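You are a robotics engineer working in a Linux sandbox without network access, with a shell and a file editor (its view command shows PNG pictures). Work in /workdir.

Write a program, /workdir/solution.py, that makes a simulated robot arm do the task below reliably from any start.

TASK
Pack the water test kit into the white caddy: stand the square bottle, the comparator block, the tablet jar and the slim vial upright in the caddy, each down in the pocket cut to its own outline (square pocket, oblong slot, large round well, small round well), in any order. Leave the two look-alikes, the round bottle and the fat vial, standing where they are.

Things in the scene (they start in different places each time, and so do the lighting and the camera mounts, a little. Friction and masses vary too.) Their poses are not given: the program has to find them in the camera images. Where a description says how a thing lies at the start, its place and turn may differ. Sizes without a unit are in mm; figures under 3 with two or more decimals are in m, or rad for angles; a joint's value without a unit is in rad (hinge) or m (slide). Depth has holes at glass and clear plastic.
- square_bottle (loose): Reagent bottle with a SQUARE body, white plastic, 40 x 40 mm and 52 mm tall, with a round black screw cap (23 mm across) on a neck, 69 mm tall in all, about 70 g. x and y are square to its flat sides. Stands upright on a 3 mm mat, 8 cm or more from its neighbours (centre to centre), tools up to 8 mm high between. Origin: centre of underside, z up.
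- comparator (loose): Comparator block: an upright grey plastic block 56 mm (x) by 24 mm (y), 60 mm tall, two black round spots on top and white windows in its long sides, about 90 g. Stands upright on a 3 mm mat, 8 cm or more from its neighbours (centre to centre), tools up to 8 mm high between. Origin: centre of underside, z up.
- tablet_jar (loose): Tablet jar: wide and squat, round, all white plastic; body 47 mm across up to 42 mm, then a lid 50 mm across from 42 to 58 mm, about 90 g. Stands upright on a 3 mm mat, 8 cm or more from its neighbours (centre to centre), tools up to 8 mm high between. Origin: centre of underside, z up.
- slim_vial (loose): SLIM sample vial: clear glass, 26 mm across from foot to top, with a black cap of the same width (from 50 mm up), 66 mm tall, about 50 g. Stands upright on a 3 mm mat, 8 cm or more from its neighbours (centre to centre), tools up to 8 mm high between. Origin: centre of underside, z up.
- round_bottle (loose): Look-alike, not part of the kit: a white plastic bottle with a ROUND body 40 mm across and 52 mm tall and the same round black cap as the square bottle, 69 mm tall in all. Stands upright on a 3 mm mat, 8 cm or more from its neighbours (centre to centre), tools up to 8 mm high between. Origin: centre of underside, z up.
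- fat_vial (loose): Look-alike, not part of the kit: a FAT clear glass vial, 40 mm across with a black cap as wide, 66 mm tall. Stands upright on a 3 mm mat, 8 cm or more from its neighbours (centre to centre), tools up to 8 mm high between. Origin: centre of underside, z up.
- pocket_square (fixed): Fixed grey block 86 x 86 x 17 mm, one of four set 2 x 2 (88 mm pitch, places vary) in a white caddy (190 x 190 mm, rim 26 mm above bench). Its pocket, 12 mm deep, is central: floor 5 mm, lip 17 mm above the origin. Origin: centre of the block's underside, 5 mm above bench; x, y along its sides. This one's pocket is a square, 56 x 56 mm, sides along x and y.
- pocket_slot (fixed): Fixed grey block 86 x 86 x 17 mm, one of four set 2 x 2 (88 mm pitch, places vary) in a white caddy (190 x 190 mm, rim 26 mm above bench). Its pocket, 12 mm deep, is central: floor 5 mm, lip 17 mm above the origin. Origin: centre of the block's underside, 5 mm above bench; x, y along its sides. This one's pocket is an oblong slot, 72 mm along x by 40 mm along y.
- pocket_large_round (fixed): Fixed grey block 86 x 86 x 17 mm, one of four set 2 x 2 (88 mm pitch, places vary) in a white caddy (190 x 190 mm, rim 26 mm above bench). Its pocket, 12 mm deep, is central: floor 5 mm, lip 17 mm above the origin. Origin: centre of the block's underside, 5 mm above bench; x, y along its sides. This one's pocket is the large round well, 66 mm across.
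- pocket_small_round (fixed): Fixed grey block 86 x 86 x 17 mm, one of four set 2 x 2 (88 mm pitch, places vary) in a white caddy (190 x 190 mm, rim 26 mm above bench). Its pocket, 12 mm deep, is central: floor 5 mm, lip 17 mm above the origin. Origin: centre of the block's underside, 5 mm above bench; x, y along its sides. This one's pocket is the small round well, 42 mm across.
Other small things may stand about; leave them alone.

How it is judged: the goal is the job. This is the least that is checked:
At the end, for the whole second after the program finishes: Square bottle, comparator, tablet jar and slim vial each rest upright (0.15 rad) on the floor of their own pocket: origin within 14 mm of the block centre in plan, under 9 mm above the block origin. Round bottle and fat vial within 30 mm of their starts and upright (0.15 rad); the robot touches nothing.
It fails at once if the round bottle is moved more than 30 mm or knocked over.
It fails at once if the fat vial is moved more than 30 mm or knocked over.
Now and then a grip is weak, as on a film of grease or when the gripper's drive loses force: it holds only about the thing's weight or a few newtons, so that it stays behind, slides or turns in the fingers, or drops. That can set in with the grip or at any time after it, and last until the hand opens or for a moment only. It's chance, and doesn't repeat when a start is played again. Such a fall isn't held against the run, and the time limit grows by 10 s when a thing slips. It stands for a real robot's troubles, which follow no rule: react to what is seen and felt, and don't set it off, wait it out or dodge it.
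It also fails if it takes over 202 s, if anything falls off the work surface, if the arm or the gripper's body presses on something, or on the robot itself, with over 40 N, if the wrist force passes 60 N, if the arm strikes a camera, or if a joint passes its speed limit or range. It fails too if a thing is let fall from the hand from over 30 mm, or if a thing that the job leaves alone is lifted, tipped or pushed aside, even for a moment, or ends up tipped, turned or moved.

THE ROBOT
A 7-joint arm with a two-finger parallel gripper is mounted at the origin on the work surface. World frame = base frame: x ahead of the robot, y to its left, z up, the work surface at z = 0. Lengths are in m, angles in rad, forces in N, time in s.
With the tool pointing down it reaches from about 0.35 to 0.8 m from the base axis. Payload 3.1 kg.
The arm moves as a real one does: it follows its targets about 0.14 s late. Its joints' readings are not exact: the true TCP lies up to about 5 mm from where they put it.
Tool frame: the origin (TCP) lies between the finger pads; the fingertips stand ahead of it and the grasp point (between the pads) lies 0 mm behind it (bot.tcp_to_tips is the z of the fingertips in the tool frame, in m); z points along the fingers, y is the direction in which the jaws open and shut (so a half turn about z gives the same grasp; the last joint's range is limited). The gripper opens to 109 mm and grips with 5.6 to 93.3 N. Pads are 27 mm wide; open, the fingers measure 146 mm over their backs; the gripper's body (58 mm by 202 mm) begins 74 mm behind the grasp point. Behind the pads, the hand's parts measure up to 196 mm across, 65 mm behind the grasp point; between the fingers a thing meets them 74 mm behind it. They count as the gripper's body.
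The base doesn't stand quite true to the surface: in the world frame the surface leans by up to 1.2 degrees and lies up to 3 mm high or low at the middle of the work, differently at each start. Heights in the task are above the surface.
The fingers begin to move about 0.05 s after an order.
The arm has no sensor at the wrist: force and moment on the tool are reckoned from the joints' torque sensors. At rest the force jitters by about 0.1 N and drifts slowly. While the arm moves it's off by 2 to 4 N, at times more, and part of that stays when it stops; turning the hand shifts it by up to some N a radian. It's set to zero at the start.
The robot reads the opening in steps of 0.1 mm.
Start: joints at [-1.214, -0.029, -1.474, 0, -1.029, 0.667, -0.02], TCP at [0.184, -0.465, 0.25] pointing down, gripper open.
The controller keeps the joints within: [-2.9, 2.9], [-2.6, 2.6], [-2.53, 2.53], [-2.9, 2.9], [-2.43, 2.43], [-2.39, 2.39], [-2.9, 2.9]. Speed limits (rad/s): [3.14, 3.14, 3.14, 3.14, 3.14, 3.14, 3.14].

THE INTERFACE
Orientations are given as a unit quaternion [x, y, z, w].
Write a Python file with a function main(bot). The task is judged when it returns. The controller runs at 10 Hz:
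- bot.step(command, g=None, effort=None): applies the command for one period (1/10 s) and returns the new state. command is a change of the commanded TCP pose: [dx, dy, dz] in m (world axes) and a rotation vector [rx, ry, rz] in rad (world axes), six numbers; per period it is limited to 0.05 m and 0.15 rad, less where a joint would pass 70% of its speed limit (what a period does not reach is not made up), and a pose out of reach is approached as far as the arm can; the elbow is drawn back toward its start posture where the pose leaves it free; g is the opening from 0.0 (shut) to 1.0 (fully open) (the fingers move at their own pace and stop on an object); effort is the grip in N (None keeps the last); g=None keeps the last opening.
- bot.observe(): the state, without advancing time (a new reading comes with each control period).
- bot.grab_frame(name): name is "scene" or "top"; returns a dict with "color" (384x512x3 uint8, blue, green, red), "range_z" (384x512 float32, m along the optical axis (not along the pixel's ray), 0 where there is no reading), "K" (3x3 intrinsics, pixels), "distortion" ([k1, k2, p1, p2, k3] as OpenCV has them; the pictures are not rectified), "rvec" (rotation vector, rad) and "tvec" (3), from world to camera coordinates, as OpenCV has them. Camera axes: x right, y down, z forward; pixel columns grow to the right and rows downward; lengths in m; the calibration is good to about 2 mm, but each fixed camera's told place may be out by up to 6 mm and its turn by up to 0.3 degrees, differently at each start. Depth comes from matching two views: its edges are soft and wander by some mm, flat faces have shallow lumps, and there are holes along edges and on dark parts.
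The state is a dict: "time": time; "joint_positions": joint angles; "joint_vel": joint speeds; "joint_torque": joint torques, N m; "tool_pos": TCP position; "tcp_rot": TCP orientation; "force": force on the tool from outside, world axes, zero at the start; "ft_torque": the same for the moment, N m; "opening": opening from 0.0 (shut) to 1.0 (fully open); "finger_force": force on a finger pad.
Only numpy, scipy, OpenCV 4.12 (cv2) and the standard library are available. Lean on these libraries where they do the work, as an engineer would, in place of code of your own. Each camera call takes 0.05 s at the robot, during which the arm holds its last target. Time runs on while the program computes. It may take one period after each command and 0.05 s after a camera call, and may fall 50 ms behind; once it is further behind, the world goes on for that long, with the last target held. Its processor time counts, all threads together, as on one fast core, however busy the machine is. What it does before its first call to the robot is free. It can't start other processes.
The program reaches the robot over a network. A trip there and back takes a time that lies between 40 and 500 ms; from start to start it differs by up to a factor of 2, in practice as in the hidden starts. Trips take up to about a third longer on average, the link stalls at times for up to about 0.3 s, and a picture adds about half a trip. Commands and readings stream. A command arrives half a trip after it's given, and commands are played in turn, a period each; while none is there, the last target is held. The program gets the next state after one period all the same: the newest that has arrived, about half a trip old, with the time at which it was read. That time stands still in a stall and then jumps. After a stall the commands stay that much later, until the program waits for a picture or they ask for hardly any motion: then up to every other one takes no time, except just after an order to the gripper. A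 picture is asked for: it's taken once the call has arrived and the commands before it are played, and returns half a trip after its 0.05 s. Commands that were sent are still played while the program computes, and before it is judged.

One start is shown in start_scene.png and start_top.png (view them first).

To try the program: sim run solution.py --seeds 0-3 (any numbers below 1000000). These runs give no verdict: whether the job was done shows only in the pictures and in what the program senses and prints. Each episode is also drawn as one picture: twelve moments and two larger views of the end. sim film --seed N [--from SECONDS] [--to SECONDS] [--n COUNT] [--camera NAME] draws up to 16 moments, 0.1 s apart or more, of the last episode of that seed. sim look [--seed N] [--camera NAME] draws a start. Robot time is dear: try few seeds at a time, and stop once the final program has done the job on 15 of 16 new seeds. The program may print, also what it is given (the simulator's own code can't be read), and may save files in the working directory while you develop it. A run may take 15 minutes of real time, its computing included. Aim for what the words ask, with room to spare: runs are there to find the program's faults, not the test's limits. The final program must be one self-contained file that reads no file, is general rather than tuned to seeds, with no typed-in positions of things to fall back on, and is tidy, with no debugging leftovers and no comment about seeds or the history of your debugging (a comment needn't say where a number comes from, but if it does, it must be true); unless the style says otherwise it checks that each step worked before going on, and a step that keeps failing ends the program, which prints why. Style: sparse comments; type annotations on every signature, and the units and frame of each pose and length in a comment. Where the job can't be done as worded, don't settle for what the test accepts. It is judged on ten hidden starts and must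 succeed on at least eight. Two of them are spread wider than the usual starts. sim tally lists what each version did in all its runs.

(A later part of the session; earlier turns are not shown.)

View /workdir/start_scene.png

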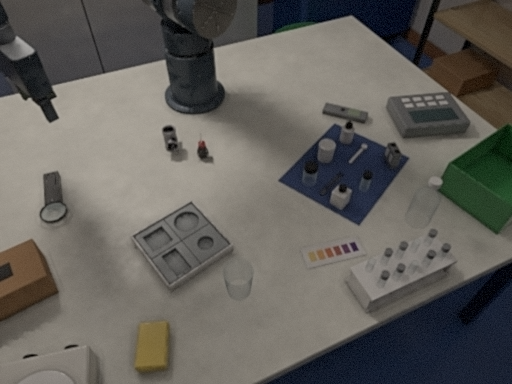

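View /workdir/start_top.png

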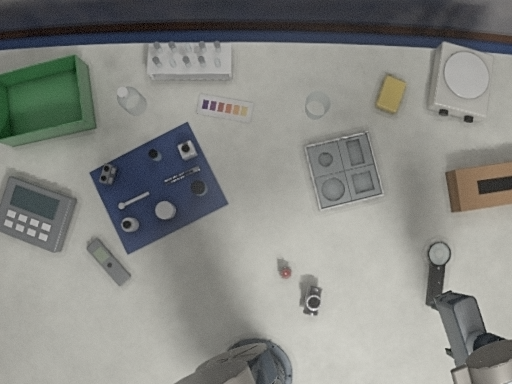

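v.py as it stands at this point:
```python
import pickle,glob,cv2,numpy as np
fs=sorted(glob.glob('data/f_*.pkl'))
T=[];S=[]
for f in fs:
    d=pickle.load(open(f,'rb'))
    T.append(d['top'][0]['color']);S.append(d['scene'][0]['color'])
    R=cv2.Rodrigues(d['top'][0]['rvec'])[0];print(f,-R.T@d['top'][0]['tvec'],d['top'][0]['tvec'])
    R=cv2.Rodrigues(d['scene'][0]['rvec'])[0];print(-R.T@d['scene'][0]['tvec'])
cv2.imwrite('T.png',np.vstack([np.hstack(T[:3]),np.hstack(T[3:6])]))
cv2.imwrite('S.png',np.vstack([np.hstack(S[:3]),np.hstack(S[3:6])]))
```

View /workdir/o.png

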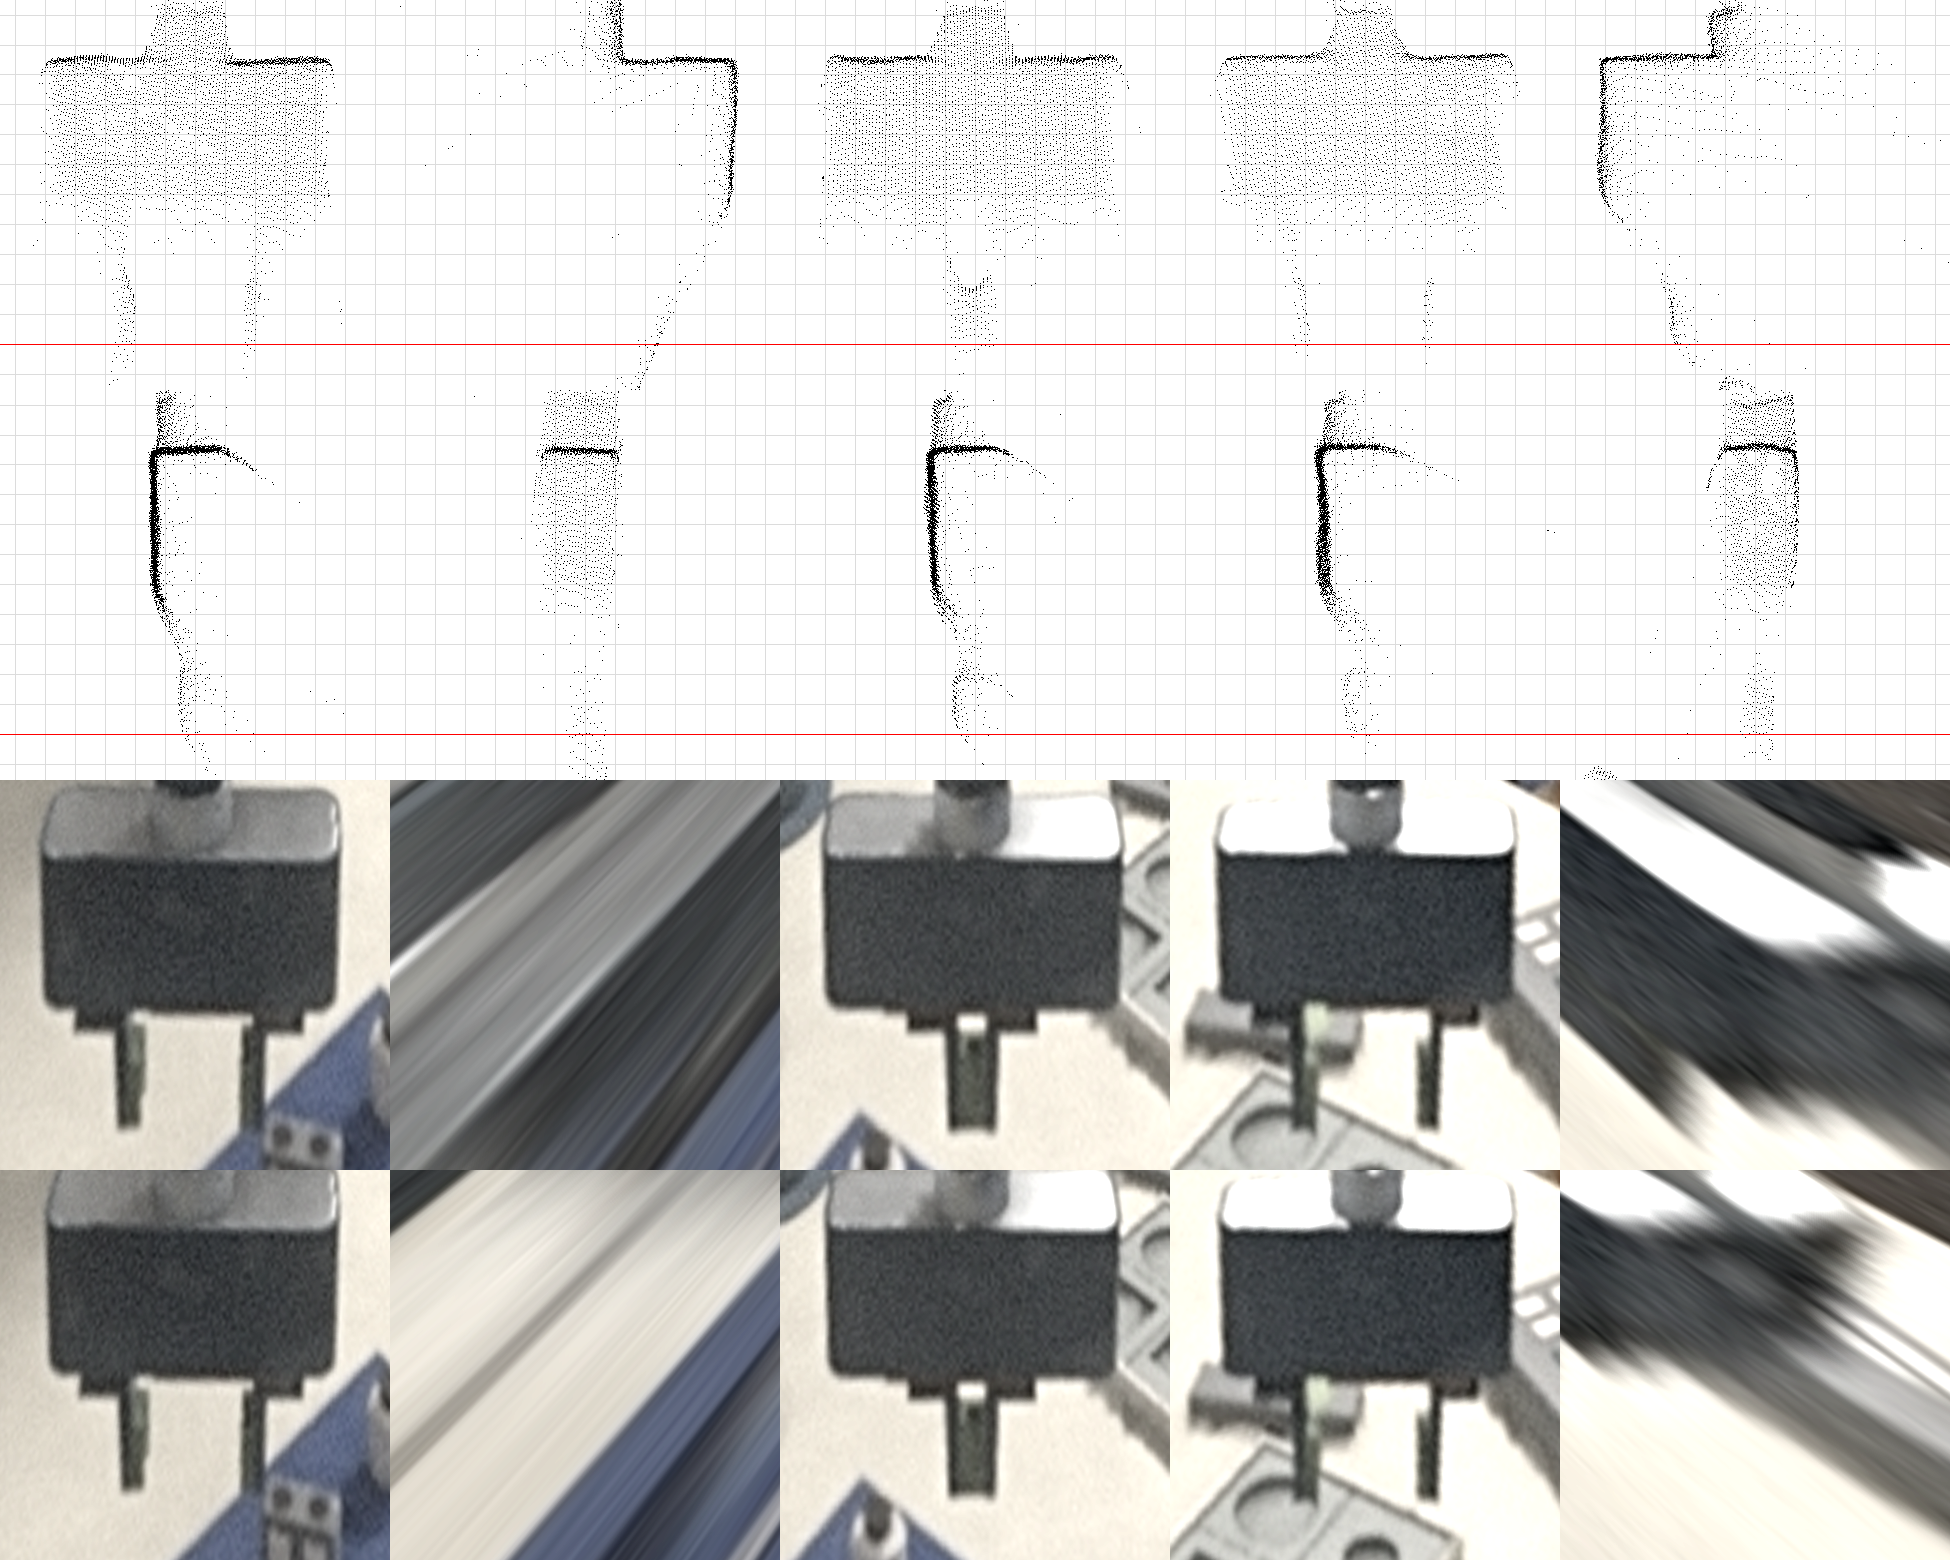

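```bash
cd /workdir; cat > p1.py <<'E'
"""Pack the water test kit into its caddy.

Lengths are in m, angles in rad, forces in N. Two frames are used: "world" is the robot's base frame; "bench" is the
top camera's idea of it, levelled so that the work surface is z = 0. A plan pose is (x, y, yaw) in the bench frame.
"""
from __future__ import annotations

from dataclasses import dataclass, replace
from itertools import permutations, product
from typing import Any, Callable

import cv2
import numpy as np
from scipy import ndimage, optimize
from scipy.sparse import coo_matrix, csgraph
from scipy.spatial.transform import Rotation

Array = np.ndarray
cv2.setNumThreads(1)

# Heights above the bench, m.
MAT_Z = 0.003
FLOOR_Z = 0.010
LIP_Z = 0.022
RIM_Z = 0.026
CADDY_SIDE = 0.190  # m
POCKET_PITCH = 0.088  # m


class Failure(Exception):
    """A step that cannot be made to work."""


@dataclass(frozen=True)
class Prism:
    """A box or cylinder about the z axis of its owner's frame; sizes and heights in m."""
    round: bool
    size: tuple[float, float]
    bottom: float
    top: float

    def outline(self, step: float = 0.003) -> tuple[Array, Array]:
        """Points (m, owner's frame) along the plan outline, and their outward normals."""
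        half = np.array(self.size) / 2
        if self.round:
            angles = np.linspace(0, 2 * np.pi, int(2 * np.pi * half[0] / step), endpoint=False)
            normals = np.c_[np.cos(angles), np.sin(angles)]
            return normals * half, normals
        points, normals = [], []
        for normal in np.array([[1.0, 0.0], [0.0, 1.0], [-1.0, 0.0], [0.0, -1.0]]):
            along = normal[::-1] * half
            count = int(2 * np.linalg.norm(along) / step)
            points += [normal * half + u * along for u in np.linspace(-1, 1, count + 2)[1:-1]]
            normals += [normal] * count
        return np.array(points), np.array(normals)

    def covers(self, points: Array) -> Array:
        """Which plan points (m, owner's frame) lie within the outline."""
        scaled = np.abs(points[..., :2]) / (np.array(self.size) / 2)
        return (np.linalg.norm(scaled, axis=-1) if self.round else scaled.max(axis=-1)) < 1


def box(x: float, y: float, bottom: float, top: float) -> Prism:
    return Prism(False, (x, y), bottom, top)


def cylinder(diameter: float, bottom: float, top: float) -> Prism:
    return Prism(True, (diameter, diameter), bottom, top)


@dataclass(frozen=True)
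class Kind:
    """A thing on the mat. Its frame has the origin at the centre of the underside, z up."""
    name: str
    parts: tuple[Prism, ...]  # the body comes first
    tones: tuple[float, float]  # brightness from above, at the centre and near the edge, as a share of the bench's
    pocket: Prism | None = None
    turns: int = 0  # equivalent yaws per revolution; 0 for round things

    @property
    def height(self) -> float:
        return self.parts[-1].top

    @property
    def radius(self) -> float:
        return max(p.size[0] if p.round else float(np.hypot(*p.size)) for p in self.parts) / 2


WHITE, GREY, BLACK = 1.0, 0.6, 0.3
SCREW_CAP = cylinder(0.023, 0.057, 0.069)
KINDS = (
    Kind("square bottle", (box(0.040, 0.040, 0, 0.052), SCREW_CAP), (BLACK, WHITE), box(0.056, 0.056, FLOOR_Z, LIP_Z), 4),
    Kind("comparator", (box(0.056, 0.024, 0, 0.060),), (GREY, GREY), box(0.072, 0.040, FLOOR_Z, LIP_Z), 2),
    Kind("tablet jar", (cylinder(0.047, 0, 0.042), cylinder(0.050, 0.042, 0.058)), (WHITE, WHITE),
         cylinder(0.066, FLOOR_Z, LIP_Z)),
    Kind("slim vial", (cylinder(0.026, 0.050, 0.066),), (BLACK, BLACK), cylinder(0.042, FLOOR_Z, LIP_Z)),
    Kind("round bottle", (cylinder(0.040, 0, 0.052), SCREW_CAP), (BLACK, WHITE)),
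    Kind("fat vial", (cylinder(0.040, 0.050, 0.066),), (BLACK, BLACK)),
)
KIT = tuple(kind for kind in KINDS if kind.pocket)


def turn(points: Array, yaw: float) -> Array:
    """Plan or 3-D points turned about z."""
    matrix = Rotation.from_euler("z", yaw).as_matrix()[:points.shape[-1], :points.shape[-1]]
    return points @ matrix.T


def wrap(angle: float, period: float = 2 * np.pi) -> float:
    return (angle + period / 2) % period - period / 2


def at_height(xy: Array, z: float) -> Array:
    return np.concatenate([xy, np.full((*xy.shape[:-1], 1), z)], axis=-1)


# ---------------------------------------------------------------- cameras


class Camera:
    """A fixed camera, posed in the bench frame."""

    def __init__(self, frames: list[dict[str, Any]]) -> None:
        first = frames[0]
        self.matrix, self.distortion = first["K"], first["distortion"]
        rows, columns = first["range_z"].shape
        pixels = np.dstack(np.meshgrid(np.arange(columns, dtype=float), np.arange(rows, dtype=float)))
        ideal = cv2.undistortPoints(pixels.reshape(-1, 1, 2), self.matrix, self.distortion)
        self.rays = at_height(ideal.reshape(rows, columns, 2), 1.0)  # camera frame
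        self.rotation = Rotation.from_rotvec(np.ravel(first["rvec"])).inv()  # camera to bench
        self.position = -self.rotation.apply(np.ravel(first["tvec"]))  # m, bench frame
        self.lean, self.rise = self._find_bench(View(self, frames).points)  # bench to world: turn, and z in m
        self.move(self.lean.inv(), self.lean.inv().apply([0, 0, -self.rise]))

    @staticmethod
    def _find_bench(points: Array) -> tuple[Rotation, float]:
        points = points[::2, ::2].reshape(-1, 3)
        points = points[(np.hypot(points[:, 0], points[:, 1]) < 0.85) & (points[:, 0] > 0.2)]
        design, plane = at_height(points[:, :2], 1.0), np.zeros(3)
        for band in (0.03, 0.012, 0.006, 0.004, 0.003, 0.003):
            near = np.abs(points[:, 2] - design @ plane) < band
            plane = np.linalg.lstsq(design[near], points[near, 2], rcond=None)[0]
        return Rotation.from_rotvec([plane[1], -plane[0], 0]), float(plane[2])

    def move(self, rotation: Rotation, shift: Array) -> None:
        self.rotation = rotation * self.rotation
        self.position = rotation.apply(self.position) + shift

    def project(self, points: Array) -> Array:
        """Pixels of points given in m in the bench frame."""
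        local = (points.reshape(-1, 3) - self.position) @ self.rotation.as_matrix()
        pixels = cv2.projectPoints(local, np.zeros(3), np.zeros(3), self.matrix, self.distortion)[0]
        return pixels.reshape(*points.shape[:-1], 2)


class View:
    """The mean of some frames of a still scene."""

    def __init__(self, camera: Camera, frames: list[dict[str, Any]]) -> None:
        self.camera = camera
        self.colour = np.mean([f["color"] for f in frames], axis=0, dtype=np.float32)
        ranges = np.array([f["range_z"] for f in frames])
        readings = (ranges > 0).sum(axis=0)
        self.hole = readings == 0
        self.range = np.where(self.hole, np.nan, ranges.sum(axis=0) / np.maximum(readings, 1))
        self.slopes = [cv2.Scharr(self.colour, -1, *axes, scale=1 / 32) for axes in ((1, 0), (0, 1))]

    @property
    def points(self) -> Array:
        """What each pixel sees: m, bench frame, NaN at holes."""
        return (self.camera.rays * self.range[..., None]) @ self.camera.rotation.as_matrix().T + self.camera.position

    @staticmethod
    def _read(image: Array, pixels: Array) -> Array:
        flat = pixels.reshape(-1, pixels.shape[-2], 2).astype(np.float32)
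        values = cv2.remap(image, flat, None, cv2.INTER_CUBIC, borderMode=cv2.BORDER_REPLICATE)
        return values.reshape(*pixels.shape[:-1], -1)

    def brightness(self, points: Array) -> Array:
        return self._read(self.colour, self.camera.project(points)).mean(axis=-1)

    def contrast(self, points: Array, tangents: Array) -> float:
        """How well edges (m, bench frame) show in the picture."""
        pixels, ahead = self.camera.project(np.array([points, points + 0.001 * tangents]))
        along = (ahead - pixels) / np.linalg.norm(ahead - pixels, axis=1, keepdims=True)
        across = along[:, 1:] * self._read(self.slopes[0], pixels) - along[:, :1] * self._read(self.slopes[1], pixels)
        return float(np.mean(np.linalg.norm(across, axis=1) ** 0.7))


def edges(part: Prism, pose: Array, base: float, eye: Array, hollow: bool = False) -> tuple[Array, Array]:
    """Points (m, bench frame) and tangents of the level edges that face `eye`, for a part on a plan pose."""
    points, normals = (turn(a, pose[2]) for a in part.outline())
    points = points + pose[:2]
    tangents = at_height(normals[:, ::-1] * [-1, 1], 0.0)
    facing = (np.einsum("ij,ij->i", normals, eye[:2] - points) > 0.1) & (not hollow)
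    return (np.r_[at_height(points, base + part.top), at_height(points[facing], base + part.bottom)],
            np.r_[tangents, tangents[facing]])


def join(pieces: list[tuple[Array, Array]]) -> tuple[Array, Array]:
    return np.concatenate([p for p, _ in pieces]), np.concatenate([t for _, t in pieces])


def maximise(score: Callable[[Array], float], start: Array, steps: tuple[float, ...]) -> tuple[Array, float]:
    scale = np.array(steps)
    simplex = np.r_[np.zeros((1, len(scale))), np.eye(len(scale))]
    best = optimize.minimize(lambda u: -score(start + u * scale), simplex[0], method="Nelder-Mead",
                             options={"initial_simplex": simplex, "xatol": 0.04, "fatol": 0.05})
    return start + best.x * scale, -best.fun


def align(view: View, model: tuple[Array, Array], centre: Array, reach: float = 0.0) -> tuple[Array, float]:
    """The plan shift (m) and the turn about `centre` that lay model edges on the picture's, and the score."""
    pivot = at_height(centre, 0.0)

    def score(move: Array) -> float:
        return view.contrast(turn(model[0] - pivot, move[2]) + pivot + [move[0], move[1], 0], turn(model[1], move[2]))

    offsets = np.arange(-reach, reach + 1e-6, 0.003)
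    start = max((np.array([x, y, 0.0]) for x, y in product(offsets, offsets)), key=score)
    size = np.linalg.norm(model[0][:, :2] - centre, axis=1).mean()
    return maximise(score, start, (0.0015, 0.0015, 0.0015 / size))


def blobs(mask: Array, least: int) -> list[Array]:
    count, labels, stats, _ = cv2.connectedComponentsWithStats(mask.astype(np.uint8))
    return [labels == i for i in range(1, count) if stats[i, cv2.CC_STAT_AREA] >= least]


# ---------------------------------------------------------------- finding things


@dataclass(frozen=True)
class Thing:
    kind: Kind
    pose: Array  # plan pose
    base: float  # height of the underside above the bench, m

    def edges(self, eye: Array) -> tuple[Array, Array]:
        return join([edges(part, self.pose, self.base, eye) for part in self.kind.parts])


@dataclass(frozen=True)
class Caddy:
    pose: Array  # plan pose
    pockets: dict[Kind, Array]  # plan pose of each pocket

    def edges(self, eye: Array) -> tuple[Array, Array]:
        lips = [edges(kind.pocket, pose, 0.0, eye, hollow=True) for kind, pose in self.pockets.items()]
        return join(lips)

    def moved(self, move: Array) -> Caddy:
        pose = self.pose + move
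        return Caddy(pose, {kind: np.r_[turn(p[:2] - self.pose[:2], move[2]) + pose[:2], p[2] + move[2]]
                            for kind, p in self.pockets.items()})


def find_caddy(view: View) -> Caddy:
    points = view.points
    low = cv2.morphologyEx(((points[..., 2] > 0.013) & (points[..., 2] < 0.04)).astype(np.uint8), cv2.MORPH_OPEN,
                           np.ones((3, 3), np.uint8))
    candidates = []
    for blob in blobs(low, 1200):
        centre, sides, degrees = cv2.minAreaRect(points[blob][:, :2].astype(np.float32))
        if np.abs(np.array(sides) - CADDY_SIDE).max() < 0.03:
            candidates.append(sort_pockets(points, np.array([*centre, np.radians(degrees)])))
    if not candidates:
        raise Failure("the caddy is not in view")
    caddy = min(candidates, key=lambda c: c[1])[0]
    starts = [caddy.moved(np.array([0, 0, yaw])) for yaw in (-0.05, 0, 0.05)]
    fits = [(c, *align(view, c.edges(view.camera.position), c.pose[:2], 0.003)) for c in starts]
    caddy, move, _ = max(fits, key=lambda fit: fit[2])
    return caddy.moved(move)


def sort_pockets(points: Array, pose: Array) -> tuple[Caddy, float]:
    """The arrangement of pockets that best explains the heights seen in a caddy at a plan pose, and its misfit."""
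    points = points[np.linalg.norm(points[..., :2] - pose[:2], axis=-1) < CADDY_SIDE]
    centres = [pose[:2] + turn(np.array(c) * POCKET_PITCH / 2, pose[2]) for c in product((-1, 1), repeat=2)]
    misfit, yaws = np.zeros((4, 4)), np.zeros((4, 4))
    for (i, kind), (j, centre) in product(enumerate(KIT), enumerate(centres)):
        options = []
        for yaw in (pose[2], pose[2] + np.pi / 2):
            local = turn(points[:, :2] - centre, -yaw)
            block = np.abs(local).max(axis=1) < 0.041
            model = np.where(kind.pocket.covers(local[block]), FLOOR_Z, LIP_Z)
            options.append((np.var(points[block, 2] - model), yaw))
        misfit[i, j], yaws[i, j] = min(options)
    rows, columns = optimize.linear_sum_assignment(misfit)
    pockets = {KIT[i]: np.r_[centres[j], yaws[i, j]] for i, j in zip(rows, columns)}
    return Caddy(pose, pockets), float(misfit[rows, columns].sum())


def find_mat(view: View) -> Array:
    """Corners (m, bench frame) of the largest coloured patch that lies flat on the bench."""
    points = view.points
    flat = np.abs(points[..., 2] - MAT_Z) < 0.008
    hue = view.colour / (view.colour.sum(axis=-1, keepdims=True) + 1)
    coloured = np.linalg.norm(hue - np.median(hue[flat], axis=0), axis=-1) > 0.07
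    patches = blobs(cv2.morphologyEx((flat & coloured).astype(np.uint8), cv2.MORPH_OPEN, np.ones((3, 3), np.uint8)), 2000)
    if not patches:
        raise Failure("the mat is not in view")
    return cv2.boxPoints(cv2.minAreaRect(points[max(patches, key=np.sum)][:, :2].astype(np.float32)))


def fit_upright(view: View, kind: Kind, xy: Array, base: float) -> tuple[Thing, float]:
    """The upright thing near `xy` (m, bench frame) that fits the picture's edges best, and its score."""
    eye = view.camera.position
    yaws = np.arange(0, 2 * np.pi / kind.turns, 0.15) if kind.turns else [0.0]
    thing = max((Thing(kind, np.r_[xy, yaw], base) for yaw in yaws), key=lambda t: view.contrast(*t.edges(eye)))
    move, score = align(view, thing.edges(eye), xy)
    return replace(thing, pose=thing.pose + move), score


def find_things(view: View) -> dict[Kind, Thing]:
    points, mat = view.points, find_mat(view)
    bench_tone = np.median(view.colour[np.abs(points[..., 2]) < 0.004].mean(axis=-1))
    tops = [points[blob] for blob in blobs(points[..., 2] > 0.04, 15)]
    tops = [top for top in tops if cv2.pointPolygonTest(mat, top[:, :2].mean(axis=0).tolist(), True) > -0.005]
    if len(tops) < len(KINDS):
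        raise Failure(f"only {len(tops)} of the {len(KINDS)} things show on the mat")
    fits = [[fit_upright(view, kind, top[:, :2].mean(axis=0), MAT_Z) for top in tops] for kind in KINDS]
    scores = np.array([[score for _, score in row] for row in fits])
    cost = 1 - scores / scores.max(axis=0)
    DBG = cost.copy()
    for i, j in np.ndindex(cost.shape):
        thing = fits[i][j][0]
        body = thing.kind.parts[0]
        ring = turn(body.outline()[0] * 0.8, thing.pose[2]) + thing.pose[:2]
        tones = (view.brightness(at_height(thing.pose[None, :2], MAT_Z + thing.kind.height)).mean(),
                 np.median(view.brightness(at_height(ring, MAT_Z + body.top))))
        cost[i, j] += 0.5 * np.abs(np.log(np.array(tones) / bench_tone / thing.kind.tones)).sum()
    rows, columns = optimize.linear_sum_assignment(cost)
    print(DBG[:, columns].round(2)); print((cost-DBG)[:, columns].round(2)); print([len(tops[j]) for j in columns])
    return {KINDS[i]: fits[i][j][0] for i, j in zip(rows, columns)}
E
cat > t1.py <<'E'
import pickle,glob,time
from p1 import *
np.set_printoptions(precision=4,suppress=True,linewidth=200)
tiles=[]
def draw(view,E,c,r):
    uv=view.camera.project(at_height(c,0.03)[None])[0].round().astype(int);S=5
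    I=cv2.resize(cv2.getRectSubPix(view.colour,(2*r+1,2*r+1),tuple(map(float,uv))),None,fx=S,fy=S,interpolation=cv2.INTER_CUBIC)
    I=np.clip(I*1.3,0,255).astype('u1')
    for p in view.camera.project(E): cv2.circle(I,tuple((((p-uv+r+.5)*S-.5)*16).astype(int)),12,(0,0,255),-1,16,4)
    return cv2.resize(I,(480,480),interpolation=cv2.INTER_AREA)
for f in sorted(glob.glob('data/f_*.pkl')):
    d=pickle.load(open(f,'rb'));t=time.time()
    ct,cs=Camera(d['top']),Camera(d['scene']);vt,vs=View(ct,d['top']),View(cs,d['scene']);t1=time.time()
    cad=find_caddy(vt);th=find_things(vt);t2=time.time()
    mc=np.mean([t.pose[:2] for t in th.values()],0)
    m1,s1=align(vs,cad.edges(cs.position),cad.pose[:2],0.018)
    E=join([t.edges(cs.position) for t in th.values()]);m2,s2=align(vs,E,mc,0.018)
    a=cad.pose[:2]-mc;b=a+m1[:2]-m2[:2];q=complex(*b)/complex(*a)
    print(cad.pose,mc,m1,m2,'scale',abs(q),'rot',np.angle(q),'lean',ct.lean.as_rotvec()-cs.lean.as_rotvec(),t1-t,t2-t1,time.time()-t2)
    for k,t in th.items():
        t2=replace(t,pose=t.pose+np.r_[m2[:2]+turn(t.pose[:2]-mc,m2[2])-(t.pose[:2]-mc),0]); print(k.name,t.pose,align(vs,t2.edges(cs.position),t2.pose[:2])[0])
    tiles.append(np.hstack([draw(vt,cad.edges(ct.position)[0],cad.pose[:2],45),draw(vt,join([t.edges(ct.position) for t in th.values()])[0],mc,62),
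      draw(vs,cad.moved(m1).edges(cs.position)[0],cad.pose[:2],50),draw(vs,E[0]+[m2[0],m2[1],0],mc,65)]))
cv2.imwrite('o.png',np.vstack(tiles[:3]));cv2.imwrite('o2.png',np.vstack(tiles[3:6]))
E
OMP_NUM_THREADS=1 python3 t1.py
```

View /workdir/o.png

```text
[[0.09 0.28 0.4  0.54 0.17 0.45]
 [0.42 0.01 0.42 0.34 0.48 0.21]
 [0.31 0.2  0.   0.07 0.39 0.17]
 [0.   0.   0.85 0.16 0.13 0.32]
 [0.24 0.27 0.44 0.47 0.   0.33]
 [0.19 0.08 0.13 0.   0.02 0.  ]]
[[0.21 0.37 0.69 0.53 0.15 0.62]
 [0.25 0.17 0.6  0.18 0.29 0.44]
 [0.43 0.44 0.1  0.64 0.57 0.91]
 [0.42 0.5  1.29 0.44 0.55 0.26]
 [0.18 0.77 0.68 0.53 0.17 0.63]
 [0.68 0.63 1.3  0.58 0.76 0.25]]
[183, 161, 221, 80, 126, 172]
[ 0.5934 -0.2605  1.4822] [0.4376 0.2929] [ 0.0054 -0.0099 -0.0014] [ 0.0038 -0.0066 -0.005 ] scale 1.0064053688657668 rot 0.0010883008723311378 lean [0.0022 0.0028 0.    ] 0.08501815795898438 0.4813234806060791 0.10380887985229492
square bottle [0.3753 0.2847 0.6361] [ 0.0013  0.0001 -0.008 ]
comparator [0.5076 0.1985 2.26  ] [-0.0008  0.0001  0.0218]
tablet jar [ 0.513   0.2864 -0.0341] [-0.0014 -0.0005  0.1531]
slim vial [0.3461 0.406  0.0518] [-0.0032 -0.0009  0.1353]
round bottle [0.374  0.1787 0.0917] [ 0.0008 -0.0004  0.0369]
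fat vial [0.5094 0.4029 0.05  ] [-0.0006  0.0012  0.7804]
[[0.   0.42 0.43 0.5  0.25 0.3 ]
 [0.35 0.   0.33 0.56 0.61 0.3 ]
 [0.18 0.39 0.   0.63 0.47 0.14]
 [0.02 0.25 0.21 0.   0.31 0.04]
 [0.17 0.44 0.47 0.41 0.05 0.18]
 [0.34 0.31 0.08 0.46 0.   0.  ]]
[[0.08 0.42 0.72 0.48 0.13 0.58]
 [0.37 0.12 0.62 0.36 0.28 0.41]
 [0.52 0.49 0.12 0.88 0.64 0.87]
 [0.41 0.46 1.31 0.24 0.49 0.29]
 [0.07 0.77 0.71 0.49 0.17 0.6 ]
 [0.64 0.58 1.31 0.34 0.76 0.25]]
[183, 151, 248, 53, 128, 169]
[0.4184 0.3076 0.2266] [ 0.5901 -0.0995] [-0.0081 -0.0015 -0.0011] [-0.0094 -0.0001 -0.0003] scale 0.996088989316377 rot -0.001484347426210636 lean [-0.0024 -0.0031  0.    ] 0.0780799388885498 0.45589447021484375 0.10719943046569824
square bottle [ 0.6844 -0.1812  0.4776] [ 0.0001 -0.0001  0.0181]
comparator [ 0.5309 -0.1342  1.0285] [ 0.0006  0.0003 -0.0151]
tablet jar [ 0.6627 -0.0638  0.0683] [-0.0008  0.0003  0.8332]
slim vial [ 0.6027  0.0399 -0.2157] [ 0.      0.0003 -0.0002]
round bottle [ 0.4806 -0.0371 -0.0027] [ 0.0011 -0.0005 -0.0872]
fat vial [ 0.5791 -0.2205  0.0697] [ 0.0008  0.0007 -0.0834]
[[0.   0.42 0.51 0.15 0.13 0.41]
 [0.35 0.   0.5  0.22 0.5  0.48]
 [0.3  0.36 0.   0.33 0.36 0.3 ]
 [0.01 0.16 0.36 0.   0.16 0.42]
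 [0.16 0.36 0.58 0.08 0.   0.35]
 [0.2  0.35 0.21 0.   0.04 0.  ]]
[[0.35 0.83 0.77 0.62 0.12 0.61]
 [0.28 0.31 0.67 0.13 0.34 0.23]
 [0.41 0.4  0.18 0.67 0.68 0.76]
 [0.67 0.79 1.37 0.5  0.45 0.45]
 [0.32 0.85 0.77 0.62 0.19 0.64]
 [0.95 0.76 1.38 0.5  0.73 0.44]]
[151, 160, 261, 51, 126, 157]
[ 0.515  -0.2046  1.2304] [0.535  0.2386] [-0.0019  0.0053  0.0037] [-0.0029  0.0046  0.0029] scale 0.9983184557727104 rot 0.0021455040602575462 lean [-0.001   0.0023  0.    ] 0.06465387344360352 0.4450418949127197 0.10190987586975098
square bottle [0.5847 0.3572 0.4941] [ 0.0002 -0.0009  0.1208]
comparator [0.4653 0.219  0.0114] [ 0.0038 -0.0006 -0.0196]
tablet jar [ 0.4206  0.3104 -1.1539] [ 0.0013 -0.0003  0.9126]
slim vial [0.6259 0.2805 0.0551] [-0.002   0.0013  0.011 ]
round bottle [0.4883 0.1238 0.0669] [-0.0007  0.0011  0.3253]
fat vial [0.6249 0.1407 0.0272] [-0.0007  0.0011  0.0613]
[[0.   0.26 0.47 0.39 0.18 0.43]
 [0.4  0.04 0.38 0.19 0.44 0.51]
 [0.19 0.33 0.   0.57 0.34 0.44]
 [0.09 0.   0.3  0.   0.1  0.18]
 [0.16 0.22 0.38 0.29 0.04 0.3 ]
 [0.13 0.22 0.17 0.27 0.   0.  ]]
[[0.1  0.75 0.65 0.47 0.11 0.59]
 [0.51 0.05 0.55 0.52 0.46 0.66]
 [0.67 0.66 0.06 1.03 0.9  1.02]
 [0.41 0.48 1.23 0.03 0.33 0.04]
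 [0.08 0.79 0.63 0.49 0.04 0.62]
 [0.66 0.56 1.24 0.31 0.66 0.02]]
[150, 173, 185, 69, 125, 162]
[0.4792 0.3128 1.1264] [ 0.6283 -0.1433] [-0.0085  0.0034 -0.0055] [-0.0106  0.0054 -0.0015] scale 0.9946563898791144 rot -0.0028934896575825765 lean [-0.0047 -0.0016  0.    ] 0.06232023239135742 0.4654428958892822 0.1067347526550293
square bottle [ 0.6034 -0.0189  0.658 ] [ 0.0002 -0.0001  0.0473]
comparator [ 0.7218 -0.0657  1.9436] [ 0.0032 -0.0001  0.0647]
tablet jar [ 0.5495 -0.1439 -1.0038] [-0.0001 -0.0001  0.0276]
slim vial [ 0.6767 -0.2433  0.0094] [0.0005 0.0001 0.1182]
round bottle [ 0.5249 -0.2191  0.2015] [-0.     -0.0002  0.788 ]
fat vial [ 0.6935 -0.1688  0.1707] [-0.0001  0.001  -0.0432]
[[0.   0.32 0.58 0.33 0.26 0.43]
 [0.41 0.   0.6  0.46 0.5  0.42]
 [0.25 0.38 0.   0.39 0.46 0.32]
 [0.2  0.2  0.55 0.   0.06 0.24]
 [0.18 0.37 0.62 0.28 0.06 0.32]
 [0.28 0.32 0.44 0.39 0.   0.  ]]
[[0.2  0.74 0.7  0.52 0.16 0.58]
 [0.33 0.13 0.6  0.3  0.2  0.51]
 [0.5  0.6  0.11 0.74 0.75 0.98]
 [0.37 0.58 1.29 0.33 0.48 0.19]
 [0.18 0.75 0.7  0.52 0.23 0.62]
 [0.78 0.67 1.31 0.39 0.82 0.2 ]]
[193, 139, 201, 66, 144, 154]
[ 0.4838 -0.2182  1.1122] [0.5246 0.1866] [ 0.0031 -0.0037  0.0091] [-0.0018 -0.0034  0.0061] scale 0.999579409644091 rot 0.012133936233584377 lean [ 0.0026 -0.0032  0.    ] 0.054061174392700195 0.4448542594909668 0.09691524505615234
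square bottle [0.4661 0.1716 1.1719] [ 0.0008 -0.0005 -0.0013]
comparator [0.6057 0.2115 2.4619] [ 0.0004 -0.002  -0.001 ]
tablet jar [0.4918 0.077  0.0703] [0.0002 0.0004 0.0203]
slim vial [0.5631 0.2715 0.011 ] [-0.0008  0.0008 -0.6414]
round bottle [0.419  0.2793 0.261 ] [ 0.0027 -0.0012 -0.4014]
fat vial [0.6022 0.1086 0.1426] [-0.0011  0.0018  0.2177]
[[0.   0.22 0.4  0.56 0.19 0.41]
 [0.46 0.06 0.39 0.58 0.34 0.5 ]
 [0.27 0.06 0.   0.57 0.21 0.26]
 [0.23 0.   0.19 0.   0.1  0.16]
 [0.22 0.13 0.34 0.4  0.   0.29]
 [0.31 0.02 0.09 0.48 0.03 0.  ]]
[[0.23 0.79 0.6  0.5  0.19 0.63]
 [0.46 0.22 0.51 0.24 0.29 0.43]
 [0.49 0.76 0.02 0.73 0.58 0.94]
 [0.58 0.25 1.19 0.4  0.35 0.28]
 [0.22 0.78 0.61 0.54 0.23 0.62]
 [0.78 0.43 1.2  0.48 0.8  0.24]]
[133, 141, 221, 72, 124, 174]
[0.492  0.1964 1.2412] [ 0.5582 -0.1898] [-0.0011  0.0005  0.0176] [-0.0001  0.0008  0.0109] scale 0.9998239421490979 rot 0.002667476151125065 lean [-0.0006  0.0006  0.    ] 0.05782151222229004 0.47786402702331543 0.10175299644470215
square bottle [ 0.4663 -0.1132  0.2864] [ 0.0016 -0.0001 -0.0121]
comparator [ 0.6527 -0.0744  0.2387] [-0.005   0.0009  0.2639]
tablet jar [ 0.6464 -0.2063  0.0965] [-0.0004  0.0002  0.7696]
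slim vial [ 0.4624 -0.2567 -0.1312] [-0.0014 -0.001   0.1678]
round bottle [ 0.4961 -0.1858  0.9366] [-0.0003 -0.0003  0.0778]
fat vial [ 0.6253 -0.3023 -0.0661] [ 0.0006 -0.0025  0.1641]
```

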